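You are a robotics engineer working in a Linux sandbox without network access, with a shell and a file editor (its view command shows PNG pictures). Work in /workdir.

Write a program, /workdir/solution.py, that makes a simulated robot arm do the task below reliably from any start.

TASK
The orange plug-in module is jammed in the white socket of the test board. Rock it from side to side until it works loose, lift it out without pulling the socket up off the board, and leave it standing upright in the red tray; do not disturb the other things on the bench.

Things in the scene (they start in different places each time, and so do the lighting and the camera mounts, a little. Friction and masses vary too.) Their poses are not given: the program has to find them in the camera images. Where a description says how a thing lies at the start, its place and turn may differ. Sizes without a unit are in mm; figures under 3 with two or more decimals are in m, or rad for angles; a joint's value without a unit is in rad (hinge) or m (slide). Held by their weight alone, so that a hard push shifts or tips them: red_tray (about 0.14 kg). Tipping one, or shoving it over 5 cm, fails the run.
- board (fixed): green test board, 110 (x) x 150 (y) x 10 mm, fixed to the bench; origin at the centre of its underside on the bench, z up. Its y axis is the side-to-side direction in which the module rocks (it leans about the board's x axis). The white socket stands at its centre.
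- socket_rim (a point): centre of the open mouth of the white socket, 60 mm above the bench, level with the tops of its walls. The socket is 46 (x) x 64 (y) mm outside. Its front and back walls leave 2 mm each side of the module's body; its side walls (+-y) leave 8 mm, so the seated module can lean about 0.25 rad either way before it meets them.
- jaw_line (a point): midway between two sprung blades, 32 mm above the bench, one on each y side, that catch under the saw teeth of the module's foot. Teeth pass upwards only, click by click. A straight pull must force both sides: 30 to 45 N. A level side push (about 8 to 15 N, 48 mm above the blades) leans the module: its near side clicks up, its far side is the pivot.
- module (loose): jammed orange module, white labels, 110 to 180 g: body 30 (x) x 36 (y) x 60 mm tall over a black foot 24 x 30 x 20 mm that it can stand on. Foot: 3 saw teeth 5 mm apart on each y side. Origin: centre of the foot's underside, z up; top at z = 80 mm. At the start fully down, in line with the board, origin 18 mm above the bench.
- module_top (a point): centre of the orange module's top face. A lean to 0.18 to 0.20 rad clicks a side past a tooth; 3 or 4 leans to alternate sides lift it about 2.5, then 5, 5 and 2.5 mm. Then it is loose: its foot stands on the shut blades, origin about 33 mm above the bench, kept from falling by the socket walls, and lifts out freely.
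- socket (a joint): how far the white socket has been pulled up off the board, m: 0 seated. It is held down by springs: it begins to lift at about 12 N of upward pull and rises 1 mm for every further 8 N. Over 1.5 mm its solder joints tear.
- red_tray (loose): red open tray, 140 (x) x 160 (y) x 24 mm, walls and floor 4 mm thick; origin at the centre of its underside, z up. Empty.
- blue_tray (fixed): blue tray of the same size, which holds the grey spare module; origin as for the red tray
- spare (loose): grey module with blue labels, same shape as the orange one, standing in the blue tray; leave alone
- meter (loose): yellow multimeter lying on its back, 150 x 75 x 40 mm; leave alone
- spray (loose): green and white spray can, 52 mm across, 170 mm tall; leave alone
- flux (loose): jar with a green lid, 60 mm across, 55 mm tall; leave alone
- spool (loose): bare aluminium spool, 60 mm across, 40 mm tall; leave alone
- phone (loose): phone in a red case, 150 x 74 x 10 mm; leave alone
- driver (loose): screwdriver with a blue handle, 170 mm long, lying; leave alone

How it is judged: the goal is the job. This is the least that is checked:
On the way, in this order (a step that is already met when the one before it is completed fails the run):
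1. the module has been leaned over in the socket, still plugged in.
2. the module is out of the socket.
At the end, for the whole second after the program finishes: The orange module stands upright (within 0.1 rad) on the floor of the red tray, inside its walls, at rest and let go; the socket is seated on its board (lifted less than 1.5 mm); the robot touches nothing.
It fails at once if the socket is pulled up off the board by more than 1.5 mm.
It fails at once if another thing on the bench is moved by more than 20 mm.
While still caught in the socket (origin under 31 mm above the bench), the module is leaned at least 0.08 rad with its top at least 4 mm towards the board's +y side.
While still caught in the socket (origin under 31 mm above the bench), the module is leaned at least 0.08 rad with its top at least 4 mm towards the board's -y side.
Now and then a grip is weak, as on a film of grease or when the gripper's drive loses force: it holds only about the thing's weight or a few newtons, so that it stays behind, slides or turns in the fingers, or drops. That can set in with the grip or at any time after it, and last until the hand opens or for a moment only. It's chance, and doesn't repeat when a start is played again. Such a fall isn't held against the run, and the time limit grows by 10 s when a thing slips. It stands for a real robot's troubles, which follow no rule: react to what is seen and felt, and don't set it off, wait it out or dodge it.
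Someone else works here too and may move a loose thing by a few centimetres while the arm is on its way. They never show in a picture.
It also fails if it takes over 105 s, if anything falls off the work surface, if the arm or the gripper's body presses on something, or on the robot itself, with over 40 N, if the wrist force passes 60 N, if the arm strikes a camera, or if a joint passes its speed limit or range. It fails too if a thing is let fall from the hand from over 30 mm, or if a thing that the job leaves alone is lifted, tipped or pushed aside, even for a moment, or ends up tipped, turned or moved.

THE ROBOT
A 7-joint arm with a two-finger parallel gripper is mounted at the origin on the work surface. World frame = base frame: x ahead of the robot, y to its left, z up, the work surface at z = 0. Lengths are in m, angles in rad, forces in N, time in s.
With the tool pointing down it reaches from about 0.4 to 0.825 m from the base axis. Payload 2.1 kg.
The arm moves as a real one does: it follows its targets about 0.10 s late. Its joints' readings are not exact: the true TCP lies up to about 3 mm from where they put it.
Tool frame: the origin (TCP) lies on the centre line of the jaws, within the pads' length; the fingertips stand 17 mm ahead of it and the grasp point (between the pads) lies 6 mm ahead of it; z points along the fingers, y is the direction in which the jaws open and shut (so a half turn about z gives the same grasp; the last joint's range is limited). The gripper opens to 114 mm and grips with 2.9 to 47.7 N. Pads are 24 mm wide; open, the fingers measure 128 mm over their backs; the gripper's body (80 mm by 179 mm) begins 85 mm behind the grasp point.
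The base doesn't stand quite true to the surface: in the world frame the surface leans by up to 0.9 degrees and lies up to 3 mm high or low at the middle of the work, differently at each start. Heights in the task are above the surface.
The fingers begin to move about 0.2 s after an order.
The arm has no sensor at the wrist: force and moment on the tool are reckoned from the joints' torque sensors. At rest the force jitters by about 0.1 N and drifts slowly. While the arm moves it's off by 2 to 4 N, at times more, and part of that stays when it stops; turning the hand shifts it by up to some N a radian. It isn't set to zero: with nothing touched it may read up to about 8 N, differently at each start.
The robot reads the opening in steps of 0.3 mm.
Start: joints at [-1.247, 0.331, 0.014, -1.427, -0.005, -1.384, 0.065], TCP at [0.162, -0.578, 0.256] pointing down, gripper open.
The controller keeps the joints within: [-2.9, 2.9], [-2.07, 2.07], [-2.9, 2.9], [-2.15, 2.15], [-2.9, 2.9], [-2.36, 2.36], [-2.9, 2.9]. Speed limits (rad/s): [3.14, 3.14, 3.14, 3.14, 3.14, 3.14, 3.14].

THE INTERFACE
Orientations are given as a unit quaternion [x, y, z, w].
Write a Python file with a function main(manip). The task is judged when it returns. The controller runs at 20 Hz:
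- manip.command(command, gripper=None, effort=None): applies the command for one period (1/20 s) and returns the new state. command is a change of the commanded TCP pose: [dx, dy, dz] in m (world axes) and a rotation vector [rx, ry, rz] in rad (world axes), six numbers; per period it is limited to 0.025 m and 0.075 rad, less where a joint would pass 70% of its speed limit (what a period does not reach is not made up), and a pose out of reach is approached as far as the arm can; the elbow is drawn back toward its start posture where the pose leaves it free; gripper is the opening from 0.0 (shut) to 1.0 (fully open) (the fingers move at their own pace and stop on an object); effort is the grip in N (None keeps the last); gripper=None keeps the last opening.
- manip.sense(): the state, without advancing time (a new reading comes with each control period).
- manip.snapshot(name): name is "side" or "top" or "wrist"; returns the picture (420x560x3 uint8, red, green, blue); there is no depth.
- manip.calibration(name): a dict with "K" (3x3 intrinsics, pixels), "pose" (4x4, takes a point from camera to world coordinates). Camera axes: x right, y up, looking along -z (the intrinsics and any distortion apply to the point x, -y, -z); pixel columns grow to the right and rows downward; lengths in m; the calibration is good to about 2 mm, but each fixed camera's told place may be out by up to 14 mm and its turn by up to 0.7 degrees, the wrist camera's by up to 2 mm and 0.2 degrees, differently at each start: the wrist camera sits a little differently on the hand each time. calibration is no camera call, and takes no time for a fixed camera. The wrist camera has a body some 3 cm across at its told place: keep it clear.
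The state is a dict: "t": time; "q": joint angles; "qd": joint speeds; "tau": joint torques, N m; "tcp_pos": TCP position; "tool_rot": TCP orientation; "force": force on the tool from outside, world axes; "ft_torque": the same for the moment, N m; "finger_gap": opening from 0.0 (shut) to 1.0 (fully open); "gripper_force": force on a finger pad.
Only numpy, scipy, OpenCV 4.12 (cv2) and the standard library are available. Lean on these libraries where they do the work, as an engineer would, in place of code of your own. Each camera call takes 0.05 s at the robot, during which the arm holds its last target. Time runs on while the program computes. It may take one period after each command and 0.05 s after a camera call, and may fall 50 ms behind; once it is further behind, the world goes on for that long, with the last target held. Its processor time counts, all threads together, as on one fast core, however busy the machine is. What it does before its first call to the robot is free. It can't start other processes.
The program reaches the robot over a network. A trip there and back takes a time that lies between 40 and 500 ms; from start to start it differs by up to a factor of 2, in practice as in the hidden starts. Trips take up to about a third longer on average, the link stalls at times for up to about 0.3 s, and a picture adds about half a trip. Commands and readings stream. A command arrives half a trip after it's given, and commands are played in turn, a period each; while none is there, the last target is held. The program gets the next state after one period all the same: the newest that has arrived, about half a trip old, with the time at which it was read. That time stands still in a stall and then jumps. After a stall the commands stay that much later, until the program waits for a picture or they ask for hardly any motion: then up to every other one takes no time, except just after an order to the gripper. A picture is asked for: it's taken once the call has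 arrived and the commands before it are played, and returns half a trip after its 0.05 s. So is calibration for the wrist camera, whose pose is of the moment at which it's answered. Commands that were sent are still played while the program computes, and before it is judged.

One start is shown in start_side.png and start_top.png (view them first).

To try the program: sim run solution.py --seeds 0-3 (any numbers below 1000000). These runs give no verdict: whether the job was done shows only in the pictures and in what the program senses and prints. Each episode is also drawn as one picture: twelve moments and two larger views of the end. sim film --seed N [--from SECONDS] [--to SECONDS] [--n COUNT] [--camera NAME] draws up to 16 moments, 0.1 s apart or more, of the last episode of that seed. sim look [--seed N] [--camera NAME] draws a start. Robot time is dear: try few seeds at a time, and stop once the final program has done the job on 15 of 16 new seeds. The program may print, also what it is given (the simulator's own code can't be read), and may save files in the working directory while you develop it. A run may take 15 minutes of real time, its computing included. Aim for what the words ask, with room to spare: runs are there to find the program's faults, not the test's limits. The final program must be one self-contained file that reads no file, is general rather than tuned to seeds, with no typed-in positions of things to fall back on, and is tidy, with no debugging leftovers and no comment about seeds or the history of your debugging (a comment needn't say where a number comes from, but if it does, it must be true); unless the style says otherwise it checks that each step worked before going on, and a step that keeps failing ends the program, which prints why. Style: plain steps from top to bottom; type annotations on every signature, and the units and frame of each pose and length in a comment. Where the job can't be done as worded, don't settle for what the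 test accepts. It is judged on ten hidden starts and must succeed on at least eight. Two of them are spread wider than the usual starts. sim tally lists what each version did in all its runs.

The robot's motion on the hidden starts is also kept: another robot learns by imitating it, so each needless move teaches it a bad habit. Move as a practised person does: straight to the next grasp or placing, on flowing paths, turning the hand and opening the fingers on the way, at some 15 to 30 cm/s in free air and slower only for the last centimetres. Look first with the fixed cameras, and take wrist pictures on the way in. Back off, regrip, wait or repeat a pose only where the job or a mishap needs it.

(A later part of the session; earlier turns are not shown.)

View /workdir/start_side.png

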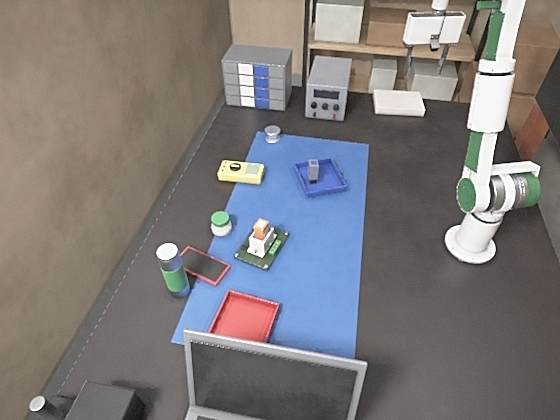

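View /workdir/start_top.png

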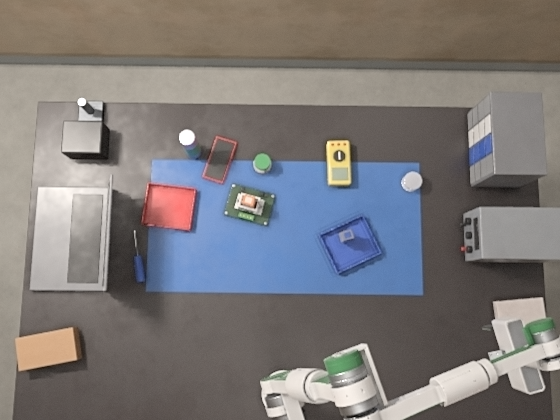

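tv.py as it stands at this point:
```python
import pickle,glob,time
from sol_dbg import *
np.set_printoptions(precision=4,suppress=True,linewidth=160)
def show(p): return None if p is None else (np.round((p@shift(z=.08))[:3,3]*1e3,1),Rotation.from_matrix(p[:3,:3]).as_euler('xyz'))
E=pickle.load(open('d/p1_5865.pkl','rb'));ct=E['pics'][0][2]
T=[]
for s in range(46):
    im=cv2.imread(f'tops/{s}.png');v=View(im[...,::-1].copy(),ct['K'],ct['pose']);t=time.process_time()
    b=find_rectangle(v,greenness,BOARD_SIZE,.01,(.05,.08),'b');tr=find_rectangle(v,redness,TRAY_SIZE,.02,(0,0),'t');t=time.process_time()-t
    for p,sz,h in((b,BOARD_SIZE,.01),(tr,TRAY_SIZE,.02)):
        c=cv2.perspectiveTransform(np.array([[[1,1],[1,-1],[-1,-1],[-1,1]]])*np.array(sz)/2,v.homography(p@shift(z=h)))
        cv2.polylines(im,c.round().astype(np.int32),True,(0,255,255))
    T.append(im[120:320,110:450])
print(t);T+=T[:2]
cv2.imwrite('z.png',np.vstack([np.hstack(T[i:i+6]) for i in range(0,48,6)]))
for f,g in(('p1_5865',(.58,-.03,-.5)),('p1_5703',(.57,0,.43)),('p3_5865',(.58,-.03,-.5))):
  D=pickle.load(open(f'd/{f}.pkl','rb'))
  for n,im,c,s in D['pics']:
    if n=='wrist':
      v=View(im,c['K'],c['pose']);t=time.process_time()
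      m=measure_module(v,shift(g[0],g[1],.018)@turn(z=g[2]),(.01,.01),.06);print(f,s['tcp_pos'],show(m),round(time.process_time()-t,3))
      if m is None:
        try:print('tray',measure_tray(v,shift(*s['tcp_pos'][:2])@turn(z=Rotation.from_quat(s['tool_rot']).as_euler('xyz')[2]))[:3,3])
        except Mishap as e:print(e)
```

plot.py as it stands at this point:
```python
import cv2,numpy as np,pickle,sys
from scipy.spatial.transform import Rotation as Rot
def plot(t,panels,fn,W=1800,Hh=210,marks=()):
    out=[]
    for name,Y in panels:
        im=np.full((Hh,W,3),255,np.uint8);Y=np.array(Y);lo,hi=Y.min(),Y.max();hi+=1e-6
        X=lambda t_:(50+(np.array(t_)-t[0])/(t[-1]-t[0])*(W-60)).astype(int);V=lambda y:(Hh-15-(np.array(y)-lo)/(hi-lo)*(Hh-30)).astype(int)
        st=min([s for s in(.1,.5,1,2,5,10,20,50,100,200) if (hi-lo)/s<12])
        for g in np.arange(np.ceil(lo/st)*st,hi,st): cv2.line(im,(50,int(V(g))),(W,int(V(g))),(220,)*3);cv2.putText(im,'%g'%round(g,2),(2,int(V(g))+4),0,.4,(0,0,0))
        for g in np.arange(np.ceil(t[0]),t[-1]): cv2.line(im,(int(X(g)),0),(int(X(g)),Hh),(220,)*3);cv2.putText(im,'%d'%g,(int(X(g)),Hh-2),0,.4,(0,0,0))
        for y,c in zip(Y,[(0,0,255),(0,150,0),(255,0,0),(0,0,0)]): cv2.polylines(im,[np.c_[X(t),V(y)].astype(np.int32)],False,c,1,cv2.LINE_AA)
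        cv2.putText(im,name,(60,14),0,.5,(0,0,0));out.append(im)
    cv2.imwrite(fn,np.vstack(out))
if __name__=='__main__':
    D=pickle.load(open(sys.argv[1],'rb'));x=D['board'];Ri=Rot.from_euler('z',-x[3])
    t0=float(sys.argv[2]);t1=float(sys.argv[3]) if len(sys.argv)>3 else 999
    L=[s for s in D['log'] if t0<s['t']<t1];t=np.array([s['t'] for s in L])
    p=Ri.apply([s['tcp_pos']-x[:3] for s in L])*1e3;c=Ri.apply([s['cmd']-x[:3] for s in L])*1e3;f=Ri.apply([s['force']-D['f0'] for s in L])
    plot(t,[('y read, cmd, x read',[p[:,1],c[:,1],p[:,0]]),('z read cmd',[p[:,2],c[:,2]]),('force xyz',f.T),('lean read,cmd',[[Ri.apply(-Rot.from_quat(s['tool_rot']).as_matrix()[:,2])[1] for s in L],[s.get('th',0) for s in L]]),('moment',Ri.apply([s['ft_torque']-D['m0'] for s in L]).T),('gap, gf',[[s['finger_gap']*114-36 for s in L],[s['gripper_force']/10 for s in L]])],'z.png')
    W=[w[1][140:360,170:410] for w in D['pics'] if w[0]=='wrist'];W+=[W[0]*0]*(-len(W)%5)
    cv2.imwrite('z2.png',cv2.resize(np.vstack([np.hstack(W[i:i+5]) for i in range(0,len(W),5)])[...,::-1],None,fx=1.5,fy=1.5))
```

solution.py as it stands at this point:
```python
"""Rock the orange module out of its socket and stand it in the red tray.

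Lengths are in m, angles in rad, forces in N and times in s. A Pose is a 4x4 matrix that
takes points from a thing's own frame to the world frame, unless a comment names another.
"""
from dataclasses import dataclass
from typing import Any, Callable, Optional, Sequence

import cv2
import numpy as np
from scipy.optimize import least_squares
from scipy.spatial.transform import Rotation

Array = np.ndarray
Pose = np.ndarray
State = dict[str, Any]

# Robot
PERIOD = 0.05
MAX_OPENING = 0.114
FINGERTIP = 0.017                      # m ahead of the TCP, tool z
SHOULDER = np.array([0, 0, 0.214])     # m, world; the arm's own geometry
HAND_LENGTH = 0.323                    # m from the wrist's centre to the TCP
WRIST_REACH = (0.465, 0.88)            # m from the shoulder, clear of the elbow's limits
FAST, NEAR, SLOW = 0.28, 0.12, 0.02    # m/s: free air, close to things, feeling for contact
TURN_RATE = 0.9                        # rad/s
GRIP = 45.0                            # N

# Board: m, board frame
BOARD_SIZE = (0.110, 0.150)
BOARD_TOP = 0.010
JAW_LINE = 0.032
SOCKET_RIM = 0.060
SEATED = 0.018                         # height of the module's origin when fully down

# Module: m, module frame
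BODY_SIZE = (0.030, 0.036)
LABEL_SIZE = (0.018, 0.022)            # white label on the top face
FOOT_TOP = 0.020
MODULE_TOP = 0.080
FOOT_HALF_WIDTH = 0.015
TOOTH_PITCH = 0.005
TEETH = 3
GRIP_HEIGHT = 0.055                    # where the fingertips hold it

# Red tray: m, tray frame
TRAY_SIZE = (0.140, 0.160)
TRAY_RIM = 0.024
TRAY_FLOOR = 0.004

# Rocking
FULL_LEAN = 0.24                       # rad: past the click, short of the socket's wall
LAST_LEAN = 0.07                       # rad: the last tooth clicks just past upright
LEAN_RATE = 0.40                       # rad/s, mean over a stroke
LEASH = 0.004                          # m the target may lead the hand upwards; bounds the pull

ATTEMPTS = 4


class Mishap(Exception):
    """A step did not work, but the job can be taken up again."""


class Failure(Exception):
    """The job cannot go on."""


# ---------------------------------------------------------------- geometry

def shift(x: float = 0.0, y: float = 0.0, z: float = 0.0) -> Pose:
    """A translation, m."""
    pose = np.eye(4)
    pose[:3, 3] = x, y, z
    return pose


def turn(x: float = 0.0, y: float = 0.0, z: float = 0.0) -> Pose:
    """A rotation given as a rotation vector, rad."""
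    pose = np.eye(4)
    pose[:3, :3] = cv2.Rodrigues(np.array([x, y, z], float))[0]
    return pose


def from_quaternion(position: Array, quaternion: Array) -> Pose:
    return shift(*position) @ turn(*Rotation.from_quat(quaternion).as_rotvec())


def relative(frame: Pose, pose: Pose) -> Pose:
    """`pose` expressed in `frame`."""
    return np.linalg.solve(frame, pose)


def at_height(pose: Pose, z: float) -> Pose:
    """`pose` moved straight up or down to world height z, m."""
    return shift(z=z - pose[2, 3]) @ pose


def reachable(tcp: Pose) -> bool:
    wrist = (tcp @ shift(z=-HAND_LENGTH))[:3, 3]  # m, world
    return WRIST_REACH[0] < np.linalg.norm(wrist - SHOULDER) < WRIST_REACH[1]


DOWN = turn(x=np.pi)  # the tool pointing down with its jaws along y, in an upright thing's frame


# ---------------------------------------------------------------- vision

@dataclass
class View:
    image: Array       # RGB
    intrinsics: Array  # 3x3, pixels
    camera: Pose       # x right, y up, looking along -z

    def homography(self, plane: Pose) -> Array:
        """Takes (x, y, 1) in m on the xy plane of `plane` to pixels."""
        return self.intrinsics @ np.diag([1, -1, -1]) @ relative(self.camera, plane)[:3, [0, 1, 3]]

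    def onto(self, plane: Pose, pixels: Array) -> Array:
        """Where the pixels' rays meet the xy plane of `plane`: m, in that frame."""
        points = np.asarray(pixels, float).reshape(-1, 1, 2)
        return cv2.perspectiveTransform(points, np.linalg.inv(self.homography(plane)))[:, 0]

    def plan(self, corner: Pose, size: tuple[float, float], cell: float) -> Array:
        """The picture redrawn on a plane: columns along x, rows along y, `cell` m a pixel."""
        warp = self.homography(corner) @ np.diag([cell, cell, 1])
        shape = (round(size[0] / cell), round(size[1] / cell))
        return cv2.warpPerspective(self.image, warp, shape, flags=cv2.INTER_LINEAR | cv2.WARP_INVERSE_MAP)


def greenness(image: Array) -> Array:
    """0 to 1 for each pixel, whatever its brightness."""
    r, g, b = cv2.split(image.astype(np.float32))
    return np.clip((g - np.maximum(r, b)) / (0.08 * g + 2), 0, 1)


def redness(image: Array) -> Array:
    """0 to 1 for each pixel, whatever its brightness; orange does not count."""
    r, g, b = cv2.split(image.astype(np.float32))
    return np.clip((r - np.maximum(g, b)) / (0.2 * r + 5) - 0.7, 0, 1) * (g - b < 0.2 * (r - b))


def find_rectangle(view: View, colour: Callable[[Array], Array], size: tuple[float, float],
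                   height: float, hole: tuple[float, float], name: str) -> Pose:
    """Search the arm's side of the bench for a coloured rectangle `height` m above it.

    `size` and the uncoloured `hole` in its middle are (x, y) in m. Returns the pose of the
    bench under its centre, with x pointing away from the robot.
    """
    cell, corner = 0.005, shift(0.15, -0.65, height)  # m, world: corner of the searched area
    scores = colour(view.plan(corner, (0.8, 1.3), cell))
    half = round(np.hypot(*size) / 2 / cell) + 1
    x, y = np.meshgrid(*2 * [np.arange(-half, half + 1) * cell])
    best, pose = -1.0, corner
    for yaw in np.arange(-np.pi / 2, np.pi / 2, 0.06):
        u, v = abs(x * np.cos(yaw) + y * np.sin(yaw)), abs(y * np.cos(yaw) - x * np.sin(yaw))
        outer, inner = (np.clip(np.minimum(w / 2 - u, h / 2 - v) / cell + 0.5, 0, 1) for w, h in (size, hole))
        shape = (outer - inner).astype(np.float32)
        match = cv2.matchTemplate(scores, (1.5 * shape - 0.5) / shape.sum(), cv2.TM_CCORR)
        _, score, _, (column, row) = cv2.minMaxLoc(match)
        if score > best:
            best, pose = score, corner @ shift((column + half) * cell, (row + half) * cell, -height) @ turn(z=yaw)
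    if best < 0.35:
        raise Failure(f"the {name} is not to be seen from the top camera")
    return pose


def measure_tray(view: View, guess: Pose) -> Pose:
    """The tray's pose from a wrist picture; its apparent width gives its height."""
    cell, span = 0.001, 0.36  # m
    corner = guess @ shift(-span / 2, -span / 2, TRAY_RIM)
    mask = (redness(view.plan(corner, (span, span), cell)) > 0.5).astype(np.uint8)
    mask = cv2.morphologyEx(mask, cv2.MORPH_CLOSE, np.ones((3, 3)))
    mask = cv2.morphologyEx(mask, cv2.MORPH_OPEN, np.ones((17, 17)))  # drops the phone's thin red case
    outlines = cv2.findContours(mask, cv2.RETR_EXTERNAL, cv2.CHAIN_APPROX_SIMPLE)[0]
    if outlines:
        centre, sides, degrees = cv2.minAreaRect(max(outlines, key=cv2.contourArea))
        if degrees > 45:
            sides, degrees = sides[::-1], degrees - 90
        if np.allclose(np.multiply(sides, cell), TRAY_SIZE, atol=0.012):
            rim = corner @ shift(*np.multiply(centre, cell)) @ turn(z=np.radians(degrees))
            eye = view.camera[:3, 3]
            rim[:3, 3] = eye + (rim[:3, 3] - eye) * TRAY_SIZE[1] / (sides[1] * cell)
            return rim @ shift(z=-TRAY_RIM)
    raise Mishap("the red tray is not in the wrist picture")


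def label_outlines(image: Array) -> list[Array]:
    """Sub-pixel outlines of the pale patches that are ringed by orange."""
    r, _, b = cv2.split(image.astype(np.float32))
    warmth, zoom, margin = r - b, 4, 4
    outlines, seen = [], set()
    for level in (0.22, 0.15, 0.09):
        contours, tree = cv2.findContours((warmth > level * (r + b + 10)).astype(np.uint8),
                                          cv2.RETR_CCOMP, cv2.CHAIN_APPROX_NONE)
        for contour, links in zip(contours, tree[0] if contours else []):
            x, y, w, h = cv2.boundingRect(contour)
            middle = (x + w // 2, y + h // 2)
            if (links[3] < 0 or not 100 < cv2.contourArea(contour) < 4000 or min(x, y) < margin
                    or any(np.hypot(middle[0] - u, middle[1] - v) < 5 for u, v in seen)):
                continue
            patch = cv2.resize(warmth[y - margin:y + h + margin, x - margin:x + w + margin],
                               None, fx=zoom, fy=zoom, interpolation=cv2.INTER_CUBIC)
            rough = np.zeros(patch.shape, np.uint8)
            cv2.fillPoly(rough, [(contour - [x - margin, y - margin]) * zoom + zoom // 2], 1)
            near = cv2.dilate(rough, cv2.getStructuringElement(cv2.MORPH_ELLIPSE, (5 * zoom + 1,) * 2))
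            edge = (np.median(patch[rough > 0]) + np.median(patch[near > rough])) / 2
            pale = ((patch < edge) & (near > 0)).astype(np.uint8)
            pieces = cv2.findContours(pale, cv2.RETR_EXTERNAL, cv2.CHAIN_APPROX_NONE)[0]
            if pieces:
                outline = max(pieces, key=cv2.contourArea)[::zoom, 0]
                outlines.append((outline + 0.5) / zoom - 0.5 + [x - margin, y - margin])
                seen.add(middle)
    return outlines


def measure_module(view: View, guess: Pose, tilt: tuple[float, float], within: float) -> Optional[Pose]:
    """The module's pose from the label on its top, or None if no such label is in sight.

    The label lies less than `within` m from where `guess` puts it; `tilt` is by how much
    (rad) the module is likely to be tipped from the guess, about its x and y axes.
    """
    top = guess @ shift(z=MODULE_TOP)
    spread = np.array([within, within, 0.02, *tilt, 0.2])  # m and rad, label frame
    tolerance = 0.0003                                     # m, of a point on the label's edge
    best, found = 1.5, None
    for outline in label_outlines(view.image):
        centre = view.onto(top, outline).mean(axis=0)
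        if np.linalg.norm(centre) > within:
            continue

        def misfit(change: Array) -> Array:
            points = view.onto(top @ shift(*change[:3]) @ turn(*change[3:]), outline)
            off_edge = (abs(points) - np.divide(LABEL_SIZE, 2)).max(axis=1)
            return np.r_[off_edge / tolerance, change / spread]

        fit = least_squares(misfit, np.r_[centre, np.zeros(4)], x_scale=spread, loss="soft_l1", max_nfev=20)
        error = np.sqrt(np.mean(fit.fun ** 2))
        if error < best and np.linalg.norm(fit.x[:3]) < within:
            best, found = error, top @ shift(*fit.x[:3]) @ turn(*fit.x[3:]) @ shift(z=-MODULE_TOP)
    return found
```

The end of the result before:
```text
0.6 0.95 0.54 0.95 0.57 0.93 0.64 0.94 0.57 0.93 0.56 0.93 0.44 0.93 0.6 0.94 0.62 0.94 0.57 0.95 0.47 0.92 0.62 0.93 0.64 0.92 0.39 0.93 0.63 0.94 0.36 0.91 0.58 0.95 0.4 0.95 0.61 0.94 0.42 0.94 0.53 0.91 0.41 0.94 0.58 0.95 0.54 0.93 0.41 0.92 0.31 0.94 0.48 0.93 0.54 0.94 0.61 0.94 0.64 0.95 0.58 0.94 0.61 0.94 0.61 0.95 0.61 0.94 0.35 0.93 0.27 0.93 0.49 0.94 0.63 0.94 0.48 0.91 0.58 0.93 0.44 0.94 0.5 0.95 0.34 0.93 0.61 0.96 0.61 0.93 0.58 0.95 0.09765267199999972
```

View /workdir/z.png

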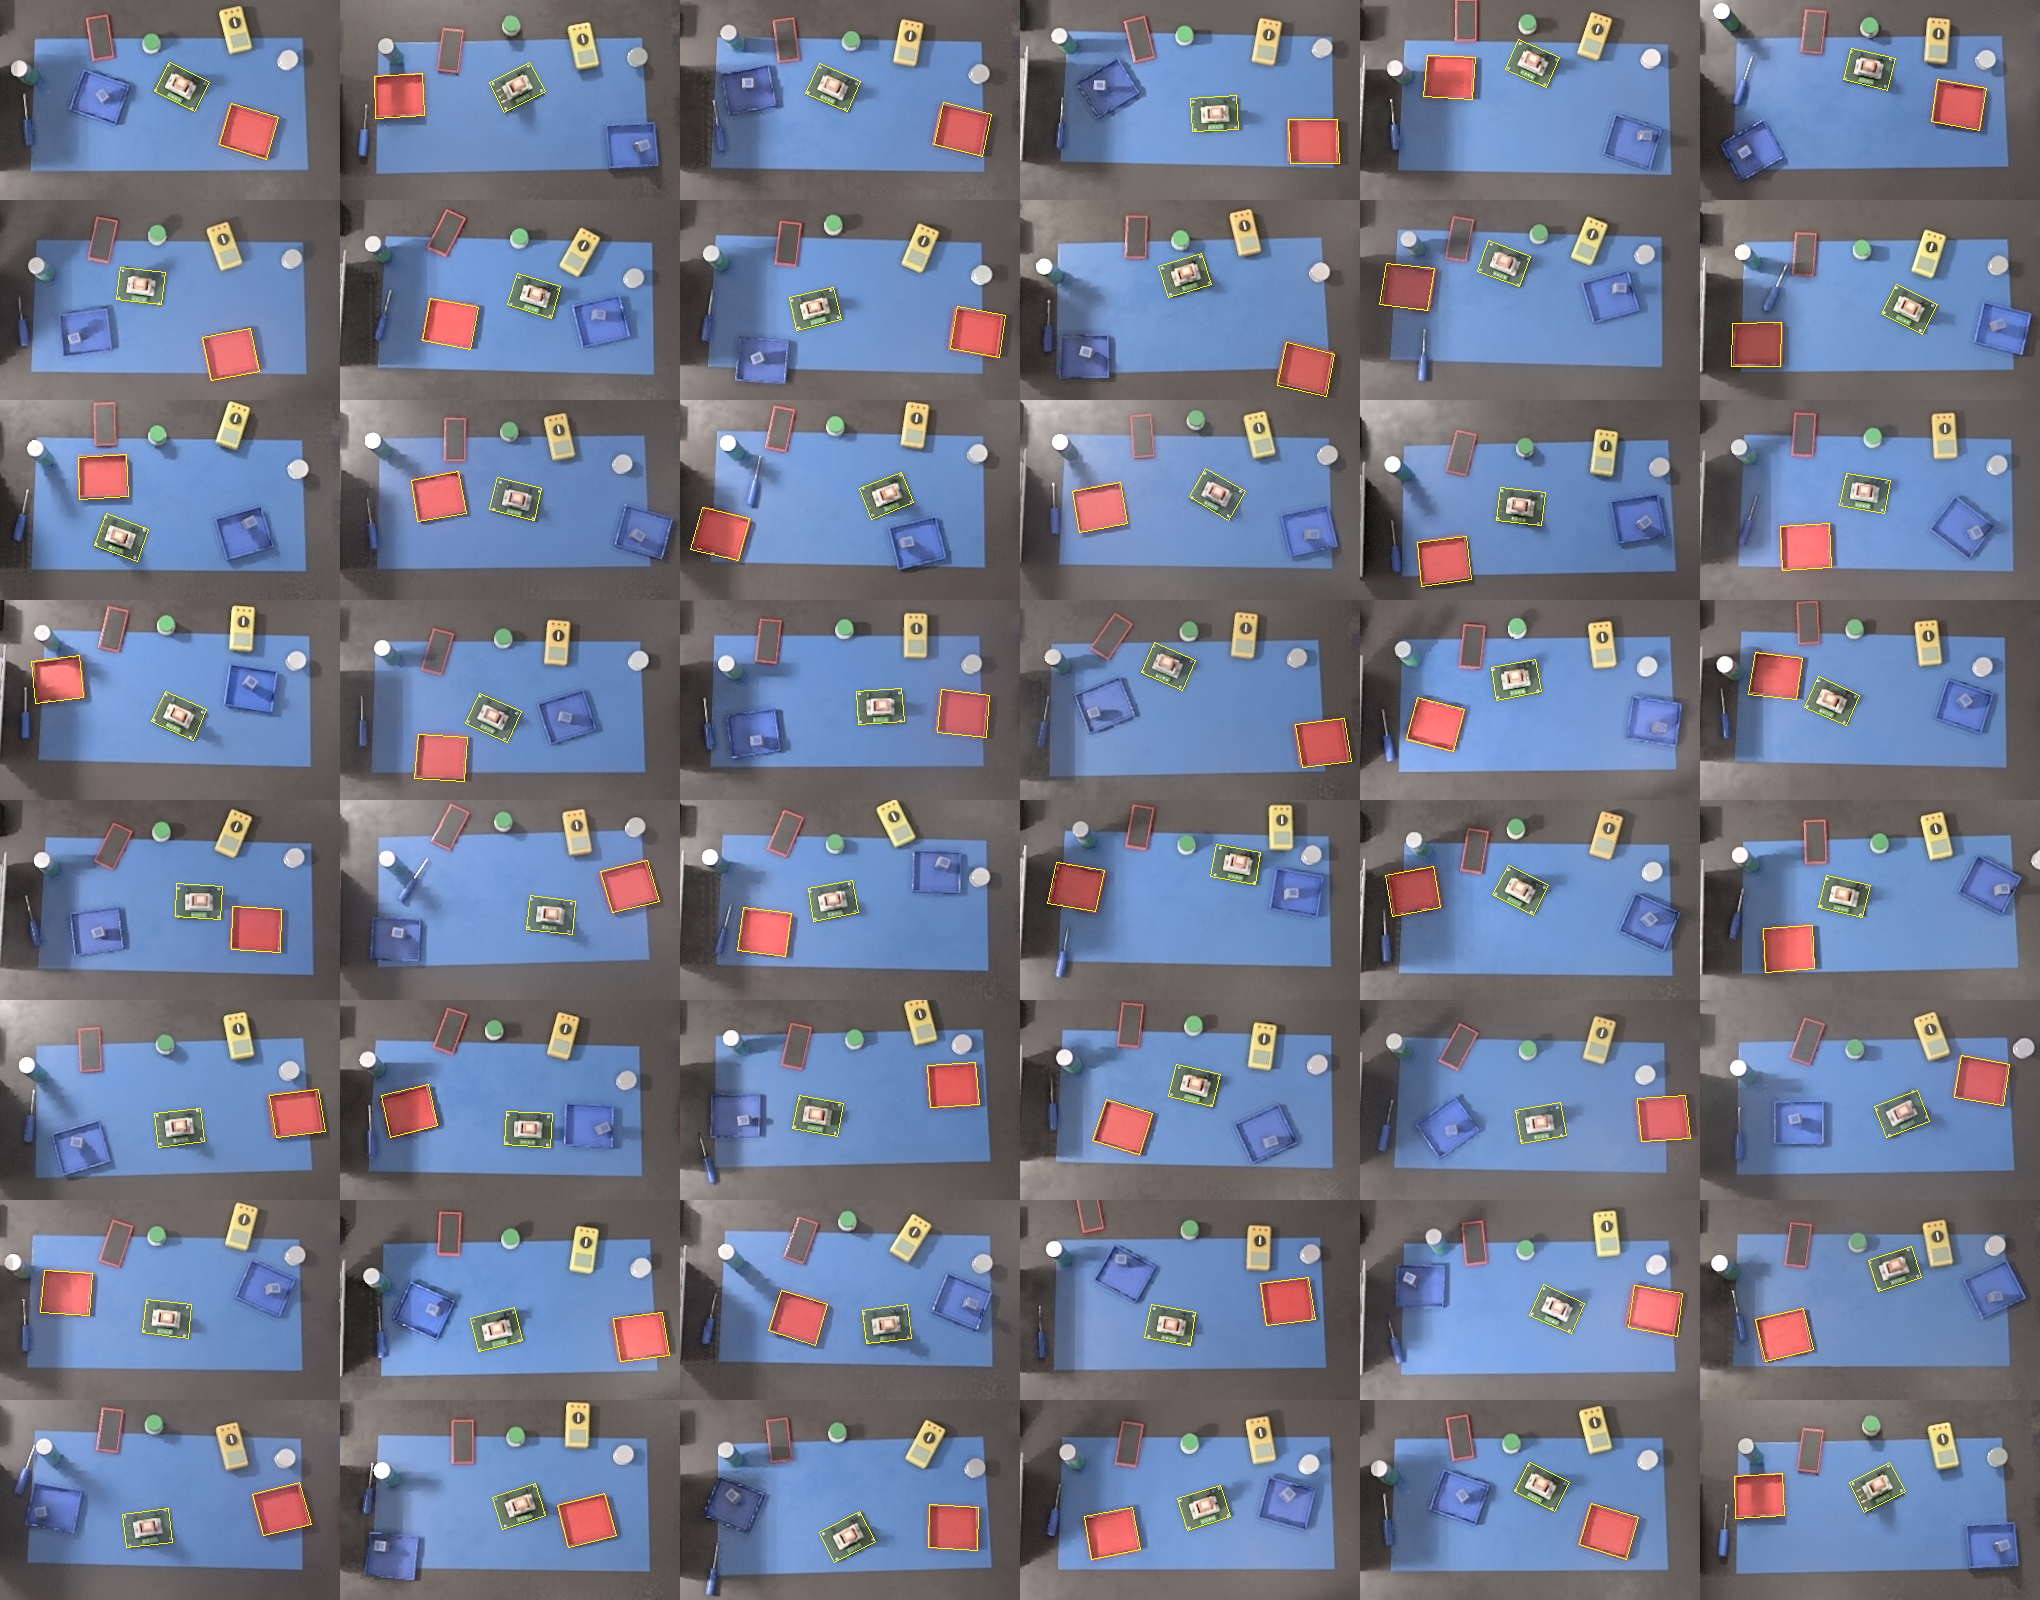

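```bash
cd /workdir; python3 - <<'E'
s=open('solution.py').read()
s=s.replace("np.clip((g - np.maximum(r, b)) / (0.08 * g + 2), 0, 1)","np.clip((g - np.maximum(r, 0.92 * b)) / (0.08 * g + 2), 0, 1)").replace("if best < 0.35:","if best < 0.25:")
s=s.replace('''def measure_tray(view: View, guess: Pose) -> Pose:
    """The tray's pose from a wrist picture; its apparent width gives its height."""''','''def measure_tray(view: View, guess: Pose) -> Optional[Pose]:
    """The tray's pose from a wrist picture, if all of it is in sight; its width gives its height."""''')
s=s.replace('''    raise Mishap("the red tray is not in the wrist picture")''','    return None')
s=s.replace('''SHOULDER = np.array([0, 0, 0.214])     # m, world; the arm's own geometry
HAND_LENGTH = 0.323                    # m from the wrist's centre to the TCP
WRIST_REACH = (0.465, 0.88)            # m from the shoulder, clear of the elbow's limits
FAST, NEAR, SLOW = 0.28, 0.12, 0.02    # m/s: free air, close to things, feeling for contact
TURN_RATE = 0.9                        # rad/s
GRIP = 45.0                            # N
''','''SHOULDER = np.array([0, 0, 0.214])     # m, world
HAND_LENGTH = 0.323                    # m from the wrist's centre to the TCP
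WRIST_REACH = (0.465, 0.88)            # m from the shoulder, clear of the elbow's limits
FAST, NEAR, SLOW = 0.28, 0.15, 0.025   # m/s: free air, close to things, the last millimetres
TURN_RATE = 0.8                        # rad/s
BLEND = 0.4                            # s over which starts, stops and corners are rounded
GRIP_FORCE = 45.0
GRASP_OPENING = 0.056
''')
s=s.replace('''ATTEMPTS = 4
''','''CARRY_HEIGHT = 0.095                   # m, of the module's origin above the bench
SLANT = 0.85                           # rad from the module's axis to a hand that stands it up
ATTEMPTS = 5
''')
s=s.replace('''def from_quaternion(position: Array, quaternion: Array) -> Pose:
    return shift(*position) @ turn(*Rotation.from_quat(quaternion).as_rotvec())
''','''def placed(position: Array, rotation: Rotation) -> Pose:
    """The pose at `position` (m, world) with the given orientation."""
    return shift(*position) @ turn(*rotation.as_rotvec())


def heading(vector: Array) -> float:
    """The direction of a world vector seen from above, rad from +x."""
    return float(np.arctan2(vector[1], vector[0]))


def levelled(pose: Pose) -> Pose:
    """`pose` with its z axis straight up."""
    return shift(*pose[:3, 3]) @ turn(z=heading(pose[:, 0]))


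def top_of(module: Pose) -> Array:
    """The centre of the module's top face: m, in the frame that `module` is given in."""
    return (module @ shift(z=MODULE_TOP))[:3, 3]
''')
s=s.replace('''DOWN = turn(x=np.pi)  # the tool pointing down with its jaws along y, in an upright thing's frame
''','''DOWN = turn(x=np.pi)  # the tool pointing down with its jaws along y, in an upright thing's frame


def grip_at(pitch: float) -> Pose:
    """The TCP in the module's frame, for a hand slanted by `pitch` rad towards the module's +x."""
    return shift(z=GRIP_HEIGHT) @ turn(y=pitch) @ DOWN @ shift(z=-FINGERTIP)


def in_tray(module: Pose, tray: Pose) -> bool:
    middle = relative(tray, module @ shift(z=MODULE_TOP / 2))[:2, 3]  # m, tray frame
    return bool(np.all(abs(middle) < np.divide(TRAY_SIZE, 2) - 0.015))


def in_socket(module: Pose, board: Pose) -> bool:
    x, y, z = top_of(relative(board, module))  # m, board frame
    return abs(x) < 0.015 and abs(y) < 0.05 and z > SOCKET_RIM + 0.025
''')
s+='''

def find_orange(view: View, bench: float) -> Optional[Pose]:
    """The module's pose from its orange outline, seen from above; `bench` is a world z, m.

    A module that stands has its z axis up; one that lies has its x axis up.
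    """
    hue, saturation, value = cv2.split(cv2.cvtColor(cv2.GaussianBlur(view.image, (3, 3), 0), cv2.COLOR_RGB2HSV))
    mask = ((hue >= 6) & (hue <= 19) & (saturation > 70) & (value > 50)).astype(np.uint8)
    mask = cv2.morphologyEx(mask, cv2.MORPH_OPEN, np.ones((2, 2)))
    mask = cv2.morphologyEx(mask, cv2.MORPH_CLOSE, np.ones((5, 5)))
    face = shift(z=bench + 0.035)  # about the height of a lying module's upper face
    outlines = cv2.findContours(mask, cv2.RETR_EXTERNAL, cv2.CHAIN_APPROX_NONE)[0]
    for outline in sorted(outlines, key=cv2.contourArea, reverse=True)[:5]:
        centre, sides, degrees = cv2.minAreaRect(view.onto(face, outline).astype(np.float32))
        if not (0.022 < min(sides) < 0.06 and max(sides) < 0.10):
            continue
        along = np.radians(degrees + 90 * (sides[1] > sides[0]))
        for yaw in (0, np.pi / 4, np.pi / 2, -np.pi / 4):
            standing = measure_module(view, shift(*centre, bench) @ turn(z=yaw), (0.02, 0.02), 0.06)
            if standing is not None:
                return standing
        body = face @ shift(*centre) @ turn(z=along)
        ends = [view.plan(body @ shift(x - 0.005, -0.008, -0.005), (0.01, 0.016), 0.001) for x in (-0.04, 0.04)]
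        if np.median(ends[0].max(axis=2)) > np.median(ends[1].max(axis=2)):  # the foot is the black end
            body = body @ turn(z=np.pi)
        middle = (FOOT_TOP + MODULE_TOP) / 2
        return body @ shift(x=-middle, z=-0.035 + BODY_SIZE[0] / 2) @ turn(z=np.pi) @ turn(y=-np.pi / 2)
    return None


# ---------------------------------------------------------------- the arm

class Arm:
    """Streams TCP targets to the robot and keeps its newest state."""

    def __init__(self, manip: Any) -> None:
        self.manip = manip
        wrist = manip.calibration("wrist")
        self.state: State = manip.sense()
        self.target: Pose = self.tcp
        self.intrinsics: Array = wrist["K"]
        self.mount: Pose = relative(self.tcp, wrist["pose"])  # the wrist camera in the tool frame
        self.order: Optional[float] = None                    # opening (0 to 1) still to be sent

    @property
    def tcp(self) -> Pose:
        return placed(self.state["tcp_pos"], Rotation.from_quat(self.state["tool_rot"]))

    @property
    def gap(self) -> float:
        """Between the pads, m."""
        return self.state["finger_gap"] * MAX_OPENING

    @property
    def holding(self) -> bool:
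        return 0.025 < self.gap < 0.048

    def set_opening(self, opening: float) -> None:
        """Send the fingers to `opening` m with the next step."""
        self.order = opening / MAX_OPENING

    def step(self, target: Pose) -> None:
        """One control period towards `target`."""
        twist = Rotation.from_matrix(target[:3, :3] @ self.target[:3, :3].T).as_rotvec()
        change = np.r_[target[:3, 3] - self.target[:3, 3], twist]
        self.state = self.manip.command(change, gripper=self.order, effort=None if self.order is None else GRIP_FORCE)
        self.target, self.order = target, None

    def wait(self, until: Callable[[], bool], timeout: float) -> bool:
        """Hold the target until the condition is met (True) or `timeout` s have passed."""
        for _ in range(round(timeout / PERIOD)):
            self.step(self.target)
            if until():
                return True
        return False

    def move(self, legs: Sequence[tuple[Pose, float]], until: Callable[[], bool] = lambda: False) -> bool:
        """Flow through (TCP pose, speed in m/s) legs; True if `until` cut the move short."""
        poses = [self.target] + [pose for pose, _ in legs]
        knots = np.array([np.r_[pose[:3, 3], Rotation.from_matrix((pose @ DOWN)[:3, :3]).as_euler("ZYX")]
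                          for pose in poses])
        spans = [max(np.linalg.norm(leg[:3]) / speed, np.linalg.norm(leg[3:]) / TURN_RATE, 1e-3)
                 for leg, (_, speed) in zip(np.diff(knots, axis=0), legs)]
        times = np.r_[0, np.cumsum(spans)]
        window = np.hanning(round(BLEND / PERIOD) + 3)[1:-1]
        ticks = np.arange(PERIOD - BLEND, times[-1] + BLEND + PERIOD, PERIOD)
        path = [np.convolve(np.interp(ticks, times, axis), window / window.sum(), "valid") for axis in knots.T]
        for point in np.transpose(path):
            self.step(placed(point[:3], Rotation.from_euler("ZYX", point[3:])) @ DOWN)
            if until():
                return True
        return False

    def look(self) -> View:
        """A wrist picture."""
        image = self.manip.snapshot("wrist")
        self.state = self.manip.sense()
        return View(image, self.intrinsics, self.tcp @ self.mount)

    def look_from(self, legs: Sequence[tuple[Pose, float]]) -> View:
        """Move in free air and take a wrist picture; the target is tied to the reading there."""
        self.move(legs)
        view = self.look()
        self.target = self.tcp
        return view


# ---------------------------------------------------------------- steps of the job

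def survey(manip: Any) -> tuple[Pose, Pose]:
    """Rough poses of the board and the red tray, from the top camera."""
    calibration = manip.calibration("top")
    view = View(manip.snapshot("top"), calibration["K"], calibration["pose"])
    board = find_rectangle(view, greenness, BOARD_SIZE, BOARD_TOP, (0.05, 0.08), "board")
    tray = find_rectangle(view, redness, TRAY_SIZE, TRAY_RIM, (0, 0), "red tray")
    return board, tray


def approach_board(arm: Arm, board: Pose, pitch: float) -> Pose:
    """Swing over to the board and measure its pose by the seated module's label."""
    for back, height in ((0.015, 0.175), (0.05, 0.16), (-0.02, 0.19)):  # m, board frame
        lookout = board @ shift(-back, 0, height) @ turn(y=pitch) @ DOWN
        legs = [(lookout, FAST)]
        middle = (arm.target[:3, 3] + lookout[:3, 3]) / 2  # m, world
        if np.hypot(*middle[:2]) < 0.40:                   # swing wide of the robot's base
            middle[:2] *= 0.42 / np.hypot(*middle[:2])
            legs.insert(0, (placed(middle, Rotation.from_matrix([arm.target[:3, :3], lookout[:3, :3]]).mean()), FAST))
        module = measure_module(arm.look_from(legs), board @ shift(z=SEATED), (0.005, 0.005), 0.06)
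        if module is not None:
            return shift(*top_of(module)) @ turn(z=heading(module[:, 0])) @ shift(z=-MODULE_TOP - SEATED)
    raise Failure("the module is not to be seen in its socket")


def spot_in(tray: Pose, board: Pose) -> Pose:
    """Where to stand the module: towards the middle of the bench, which keeps the wide
    hand away from the tall things that stand around its edge."""
    middle = turn(z=heading(board[:, 3])) @ shift(x=0.45)
    x, y = np.clip(0.15 * relative(tray, middle)[:2, 3], (-0.028, -0.04), (0.028, 0.04))  # m, tray frame
    return tray @ shift(x, y, TRAY_FLOOR)


def choose_pitch(board: Pose, tray: Pose) -> float:
    """The least slant of the hand, rad, that keeps the rocking and the placing within reach."""
    poses = [board @ shift(z=JAW_LINE) @ turn(x=lean) @ shift(z=SEATED - JAW_LINE) for lean in (-FULL_LEAN, FULL_LEAN)]
    poses.append(spot_in(tray, board))
    for pitch in (0.0, 0.07, 0.14, 0.21):
        if all(reachable(pose @ grip_at(pitch)) for pose in poses):
            break
    return pitch


def close_on(arm: Arm, grasp: Pose) -> None:
    """Bring the open fingers to the TCP pose `grasp` and shut them on the module."""
    legs = [(grasp @ shift(z=-0.008), NEAR), (grasp, 2 * SLOW)]
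    if np.linalg.norm(relative(grasp, arm.target)[:3, 3]) > 0.03:
        legs.insert(0, (grasp @ shift(z=-0.05), FAST))
    else:
        legs = legs[1:]
    idle = arm.state["force"]
    arm.set_opening(GRASP_OPENING)
    if arm.move(legs, until=lambda: arm.state["force"][2] - idle[2] > 15):
        arm.move([(arm.target @ shift(z=-0.05), NEAR)])
        raise Mishap("the fingers landed on something")

    arm.set_opening(0.0)
    free = arm.tcp
    for _ in range(round(2.0 / PERIOD)):
        arm.step(arm.target)
        if arm.gap > 0.047:
            free = arm.tcp
        if arm.state["gripper_force"] > GRIP_FORCE / 2 or arm.gap < 0.02:
            break
    arm.target = free  # the reading that goes with this target while nothing is touched
    if not arm.holding or arm.state["gripper_force"] < GRIP_FORCE / 2:
        raise Mishap("no firm grip on the module")


def measure_grip(arm: Arm, view: View, grip: Pose) -> Pose:
    """The TCP in the held module's frame, corrected by the label; `grip` is what is expected."""
    expected = arm.tcp @ np.linalg.inv(grip)
    module = measure_module(view, expected, (0.01, 0.15), 0.035)
    if module is None:
        return grip
    if module[:3, 2] @ expected[:3, 2] > np.cos(0.12):  # a smaller turn is lost in the label's noise
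        module = shift(*(top_of(module) - top_of(expected))) @ expected
    return relative(module, arm.tcp)


def rise_at(lean: float, side: int, teeth: int) -> float:
    """How far the module has come up (m) on a stroke towards `side`, whose blade holds it
    `teeth` teeth up. It turns on the other blade, a tooth lower, until it lands on this one."""
    lever = FOOT_HALF_WIDTH * side * lean
    return max(teeth * TOOTH_PITCH + lever, (teeth - 1) * TOOTH_PITCH - lever)


def rock_loose(arm: Arm, board: Pose, module: Pose) -> None:
    """Rock the gripped module about the jaw line, following it up, until it lifts freely."""
    jaw = board @ shift(z=JAW_LINE)
    _, y, z = top_of(relative(jaw, module))  # m, from the jaw line
    lean = float(np.arctan2(y, z))           # rad, towards the board's +y
    risen = np.hypot(y, z) + JAW_LINE - SEATED - MODULE_TOP
    teeth = int(np.clip(round((risen + FOOT_HALF_WIDTH * abs(lean)) / TOOTH_PITCH), 0, TEETH))
    side = -1 if lean > 0.05 else 1

    # The hand is taken to be where the fingers have centred it on the module.
    jaw = jaw @ shift(y=relative(jaw @ turn(x=-lean), arm.tcp)[1, 3])
    hand = shift(z=-rise_at(lean, side, teeth)) @ relative(jaw @ turn(x=-lean), arm.tcp)  # TCP, jaw frame, at no rise

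    def rise_now() -> float:
        return np.linalg.norm(relative(jaw, arm.tcp)[1:3, 3]) - hand[2, 3]

    def follow(angle: float, rise: float) -> None:
        arm.step(jaw @ turn(x=-angle) @ shift(z=min(rise, rise_now() + LEASH)) @ hand)
        if not arm.holding or arm.state["gripper_force"] < GRIP_FORCE / 2:
            raise Mishap("the grip gave way while rocking")

    def sweep(start: float, end: float) -> Array:
        steps = round((0.15 + abs(end - start) / LEAN_RATE) / PERIOD)
        return start + (end - start) * (1 - np.cos(np.linspace(0, np.pi, steps + 1)[1:])) / 2

    loose = TEETH * TOOTH_PITCH  # m of rise at which the foot stands on the shut blades
    for _ in range(3):
        for teeth in range(teeth, TEETH + 1):
            goal = side * (FULL_LEAN if teeth < TEETH else LAST_LEAN)
            for lean in sweep(lean, goal):
                follow(lean, rise_at(lean, side, teeth))
            side = -side

        # Straighten it under a light pull: if it is loose, the hand comes up with it.
        for lean in np.r_[sweep(lean, 0.0), np.zeros(round(1.2 / PERIOD))]:
            follow(lean, min(loose + 0.008, relative(jaw, arm.target)[2, 3] - hand[2, 3] + SLOW * PERIOD))
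            if lean == 0 and rise_now() > loose + 0.003:
                arm.move([(jaw @ shift(z=loose + 0.012) @ hand, NEAR)])
                return
        teeth = int(np.clip(round(rise_now() / TOOTH_PITCH), 0, TEETH - 1))
        print("The module is still caught; rocking it some more.")
    raise Mishap("the module does not come loose")


def unplug(arm: Arm, board: Pose, module: Pose, pitch: float) -> Pose:
    """Grip the module in its socket and work it loose. Returns the TCP in the module's frame."""
    top = top_of(relative(board, module))  # m, board frame
    lean = np.arctan2(top[1], top[2] - JAW_LINE)
    module = board @ shift(*top) @ turn(x=-lean) @ shift(z=-MODULE_TOP)
    close_on(arm, module @ grip_at(pitch))
    view = arm.look()
    before = measure_grip(arm, view, relative(module, arm.tcp))

    rock_loose(arm, board, module)

    after = measure_grip(arm, arm.look(), before)
    if np.linalg.norm(top_of(np.linalg.inv(after)) - top_of(np.linalg.inv(before))) > 0.005:
        raise Mishap("the module slid in the fingers")
    return after


def open_side(tray: Pose, board: Pose) -> float:
    """The heading (rad, world) in which a slanted hand has room and reach at the tray."""
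    headings = heading(board[:, 3] - tray[:, 3]) + np.array([0, 0.25, -0.25, 0.5, -0.5, 0.75, -0.75])
    centre = shift(*tray[:3, 3])
    return next((h for h in headings if reachable(centre @ shift(z=-0.02) @ turn(z=h) @ grip_at(SLANT - 0.15))), headings[0])


def pick_up(arm: Arm, module: Pose, board: Pose, tray: Pose) -> Pose:
    """Grip a module that has been dropped. Returns the TCP in the module's frame.

    One that lies in the tray with its top towards the open side is gripped at a slant, so
    that it can be stood up. Any other is gripped from straight above.
    """
    if module[2, 2] > 0.7:
        grip = grip_at(0.0)
    elif in_tray(module, tray) and np.cos(heading(module[:, 2]) - open_side(tray, board)) > 0.9:
        grip = grip_at(SLANT)
    else:
        grip = shift(x=-0.006, z=-0.005) @ grip_at(np.pi / 2)
    if (module @ grip)[:2, 0] @ module[:2, 3] < 0:  # the half turn that spares the last joint
        grip = grip @ turn(z=np.pi)
    arm.set_opening(GRASP_OPENING)
    arm.move([(at_height(module @ grip @ shift(z=-0.05), max(arm.target[2, 3] - 0.03, 0.12)), FAST)])
    close_on(arm, module @ grip)
    return grip


def destination(arm: Arm, grip: Pose, board: Pose, tray: Pose) -> Pose:
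    """The module's pose on the tray's floor: standing, unless the grip only lets it lie."""
    slant = np.arccos(-grip[2, 2])  # rad, between the hand and the module's axis
    if slant < 0.65:
        spot = spot_in(tray, board)
        return spot if grip[0, 0] > 0 else spot @ turn(z=np.pi)
    centre = shift(*tray[:3, 3]) @ shift(z=TRAY_FLOOR) @ turn(z=open_side(tray, board))
    if slant < 1.3:
        return centre @ shift(x=0.02)
    thickness = sum(BODY_SIZE) - arm.gap
    return centre @ shift(x=-MODULE_TOP / 2, z=thickness / 2) @ turn(z=np.pi) @ turn(y=-np.pi / 2)


def carry(arm: Arm, grip: Pose, board: Pose, tray: Pose) -> tuple[Pose, Pose]:
    """Lift the module and bring it over the tray. Returns the grip and the tray as seen there."""
    lift = max(board[2, 3] + CARRY_HEIGHT - (arm.target @ np.linalg.inv(grip))[2, 3], 0.03)  # m
    over = shift(z=CARRY_HEIGHT - 0.02) @ destination(arm, grip, board, tray) @ grip
    if arm.move([(shift(z=lift) @ arm.target, NEAR), (over, FAST)], until=lambda: not arm.holding):
        raise Mishap("the module slipped out of the fingers")
    view = arm.look()
    arm.target = arm.tcp
    seen = measure_tray(view, tray)
    return measure_grip(arm, view, grip), tray if seen is None else seen


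def set_down(arm: Arm, grip: Pose, module: Pose) -> None:
    """Lower the module to the pose `module` until the floor is felt."""
    goal = module @ grip
    idle = arm.state["force"]

    def landed() -> bool:
        close = arm.tcp[2, 3] - goal[2, 3] < 0.005
        return arm.state["force"][2] - idle[2] > (5 if close else 10)

    legs = [(shift(z=0.035) @ goal, FAST), (shift(z=0.007) @ goal, NEAR),
            (shift(z=-0.001) @ goal, SLOW), (shift(z=-0.014) @ goal, SLOW / 3)]
    felt = arm.move(legs, until=lambda: landed() or not arm.holding)
    if not arm.holding:
        raise Mishap("the module slipped out of the fingers")
    if felt:
        arm.move([(at_height(arm.target, arm.tcp[2, 3]), NEAR)]) if False else None
    else:
        print("The tray's floor was not felt; letting go at the lowest height it can have.")


def let_go(arm: Arm) -> None:
    """Take the load off the hand and open the fingers."""
    arm.set_opening(GRASP_OPENING)
    arm.step(at_height(arm.target, max(arm.target[2, 3], arm.tcp[2, 3])))
    if not arm.wait(lambda: arm.gap > 0.044, 2.0):
        raise Failure("the fingers do not open")


def find_module(arm: Arm, board: Pose, tray: Pose) -> tuple[Pose, Pose]:
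    """After a mishap: where the module and the tray are now."""
    loose = board @ shift(z=SEATED + TEETH * TOOTH_PITCH)
    module = measure_module(arm.look(), loose, (0.3, 0.03), 0.05)
    if module is not None and in_socket(module, board):
        return module, tray

    for place in (arm.target, board, tray):
        yaw = turn(z=heading(place[:, 3]) / 2)
        clear = at_height(arm.target, max(arm.target[2, 3], 0.17))
        view = arm.look_from([(clear, NEAR), (shift(*place[:2, 3], 0.22) @ yaw @ DOWN, FAST)])
        module = measure_module(view, loose, (0.3, 0.03), 0.05)
        if module is not None and in_socket(module, board):
            return module, tray
        seen = measure_tray(view, tray)
        tray = tray if seen is None else seen
        module = find_orange(view, board[2, 3])
        if module is not None:
            above = shift(*(module @ shift(z=0.05))[:2, 3], 0.17) @ yaw @ shift(x=-0.05) @ DOWN
            floor = tray[2, 3] + TRAY_FLOOR if in_tray(module, tray) else board[2, 3]
            closer = find_orange(arm.look_from([(above, FAST)]), floor)
            return module if closer is None else closer, tray
    raise Failure("the module is lost")


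def main(manip: Any) -> None:
    try:
        # 1. Find the board and the tray from above, then the module with the wrist camera.
        arm = Arm(manip)
        board, tray = survey(manip)
        pitch = choose_pitch(board, tray)
        board = approach_board(arm, board, pitch)
        module = board @ shift(z=SEATED)

        for _ in range(ATTEMPTS):
            try:
                # 2. Rock the module loose, or pick it up from where it fell.
                if in_socket(module, board):
                    grip = unplug(arm, board, module, pitch)
                else:
                    grip = pick_up(arm, module, board, tray)

                # 3. Carry it over the tray, which may have been moved in the meantime.
                grip, tray = carry(arm, grip, board, tray)

                # 4. Set it down, let go and draw the hand back.
                module = destination(arm, grip, board, tray)
                set_down(arm, grip, module)
                let_go(arm)
                view = arm.look_from([(arm.target @ shift(z=-0.055), NEAR)])

                # 5. See that it stands where it was put.
                if module[2, 2] > 0.9 and measure_module(view, module, (0.02, 0.02), 0.02) is not None:
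                    print("Done: the module stands in the red tray.")
                    return
            except Mishap as mishap:
                print(f"Mishap: {mishap}.")
                let_go(arm)

            module, tray = find_module(arm, board, tray)
            if module[2, 2] > 0.9 and in_tray(module, tray):
                print("Done: the module stands in the red tray.")
                return
        raise Failure(f"the module does not stand in the tray after {ATTEMPTS} attempts")
    except Failure as failure:
        print(f"Giving up: {failure}.")
'''
s=s.replace('''    if felt:
        arm.move([(at_height(arm.target, arm.tcp[2, 3]), NEAR)]) if False else None
    else:
''','''    if not felt:
''')
open('solution.py','w').write(s)
E
cat > harness.py <<'E'

# ---- dev harness
import pickle as _pk, sys as _sys
_main=main
LOG={'log':[],'pics':[],'ev':[]}
np.set_printoptions(precision=3,suppress=True,linewidth=170)
def _fmt(r):
    if isinstance(r,tuple): return ' | '.join(_fmt(x) for x in r)
    if isinstance(r,np.ndarray) and r.shape==(4,4): return f"{np.round(r[:3,3]*1e3,1)} {Rotation.from_matrix(r[:3,:3]).as_euler('xyz')}"
    return str(r)
A=[None];PH=['']
_i=Arm.__init__
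def _init(self,m): A[0]=self;_i(self,m)
Arm.__init__=_init
_s=Arm.step
def _step(self,t):
    HOOK(self);_s(self,t);LOG['log'].append(dict(self.state,cmd=t,ph=PH[0]))
Arm.step=_step
_l=Arm.look
def _look(self):
    v=_l(self);LOG['pics'].append((v.image,v.intrinsics,v.camera,self.state,PH[0]));return v
Arm.look=_look
def _wrap(n):
    f=globals()[n]
    def g(*a,**k):
        old=PH[0];PH[0]=n
        try:r=f(*a,**k)
        finally:PH[0]=old
        LOG['ev'].append((n,r,A[0].state['t']))
        if r is not None or n in('rock_loose','set_down','measure_tray','find_orange'): print(f"{A[0].state['t']:.1f} {n}",_fmt(r), _fmt(A[0].tcp@np.linalg.inv(a[1])) +' goal '+_fmt(a[2]) if n=='set_down' else '')
        return r
    globals()[n]=g
for _n in 'survey choose_pitch approach_board close_on measure_grip rock_loose measure_tray carry set_down let_go find_module find_orange pick_up'.split(): _wrap(_n)
def HOOK(arm): pass
def main(m):
    try:_main(m)
    finally:
        name='d/r_%d_%d.pkl'%tuple(LOG['ev'][0][1][0][:2,3]*1e3);print(name);_pk.dump(LOG,open(name,'wb'))
E
cat > pl.py <<'E'
import sys,pickle
from plot import plot
from solution import *
D=pickle.load(open(sys.argv[1],'rb'));B=[e[1] for e in D['ev'] if e[0]=='approach_board'][0]
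t0=float(sys.argv[2]);t1=float(sys.argv[3]) if len(sys.argv)>3 else 999
L=[s for s in D['log'] if t0<s['t']<t1];t=np.array([s['t'] for s in L])
T=np.array([relative(B,placed(s['tcp_pos'],Rotation.from_quat(s['tool_rot']))) for s in L]);C=np.array([relative(B,s['cmd']) for s in L])
f=np.array([s['force']-L[0]['force'] for s in L])@B[:3,:3]
plot(t,[('y read, cmd, x read,cmd',np.array([T[:,1,3],C[:,1,3],T[:,0,3],C[:,0,3]])*1e3),('z read cmd',[T[:,2,3]*1e3,C[:,2,3]*1e3]),('force',f.T),('lean',[-T[:,1,2],-C[:,1,2]]),('gap, gf',[[s['finger_gap']*114 for s in L],[s['gripper_force'] for s in L]])],'z.png',Hh=230)
W=[w[0] for w in D['pics']];W+=[W[0]*0]*(-len(W)%3)
cv2.imwrite('z2.png',np.vstack([np.hstack(W[i:i+3]) for i in range(0,len(W),3)])[...,::-1])
E
cat solution.py harness.py > dev.py; sim run dev.py --seeds 1-2
```

```text
seed 1: ran (18.16 s, 0.26 s of it while the program computed)
  peaks (forces smoothed over 0.04 s; joint_speed as a share of its limit): {'wrist_N': 11.09, 'joint_speed': 0.29}
  printed:
    0.1 survey [570.   5.   0.] [0.    0.    0.469] | [550. 395.   0.] [0.    0.    0.049] 
    0.1 choose_pitch 0.0 
    3.8 approach_board [587.4 -22.5   0.5] [0.    0.    0.453] 
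    5.9 measure_grip [-1.5 -0.  70.9] [-3.137  0.005  0.003] 
    11.0 rock_loose None 
    11.3 measure_grip [-1.6 -0.  70.8] [-3.137  0.005  0.003] 
    13.9 measure_tray [564.1 377.1   1.8] [0.    0.    0.049] 
    13.9 measure_grip [-1.3  0.  71.5] [-3.137  0.005  0.003] 
    13.9 carry [-1.3  0.  71.5] [-3.137  0.005  0.003] | [564.1 377.1   1.8] [0.    0.    0.049] 
    15.1 set_down None [545.8 335.5   4. ] [-0.003  0.003  0.051] goal [546.1 336.1   5.8] [0.    0.    0.049]
    Done: the module stands in the red tray.
    d/r_570_5.pkl
seed 2: ran (18.93 s, 0.13 s of it while the program computed)
  peaks (forces smoothed over 0.04 s; joint_speed as a share of its limit): {'wrist_N': 24.02, 'joint_speed': 0.29}; upsets: ['red_tray was moved 19 mm at 13.9 s']
  printed:
    0.2 survey [595.  60.   0.] [ 0.     0.    -0.431] | [ 455. -370.    0.] [ 0.     0.    -0.191] 
    0.2 choose_pitch 0.0 
    4.2 approach_board [579.1  53.   -4.6] [ 0.     0.    -0.402] 
    6.4 measure_grip [ 1.2  1.9 67.3] [-3.138  0.002  0.005] 
    11.5 rock_loose None 
    12.0 measure_grip [ 0.3  1.7 65.6] [-3.138  0.002  0.005] 
    14.6 measure_tray [ 463.8 -381.2   -7.3] [ 0.     0.    -0.191] 
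    14.6 measure_grip [ 0.5  1.8 65.5] [-3.138  0.002  0.005] 
    14.6 carry [ 0.5  1.8 65.5] [-3.138  0.002  0.005] | [ 463.8 -381.2   -7.3] [ 0.     0.    -0.191] 
    15.6 set_down None [ 458.4 -339.2    0.8] [-0.     0.002 -0.192] goal [ 457.4 -339.2   -3.3] [ 0.     0.    -0.191]
    Done: the module stands in the red tray.
    d/r_595_59.pkl
seed 1 drawn, picture: /workdir/pics/film_7_1.png
seed 2 drawn, picture: /workdir/pics/film_7_2.png
2 run
```

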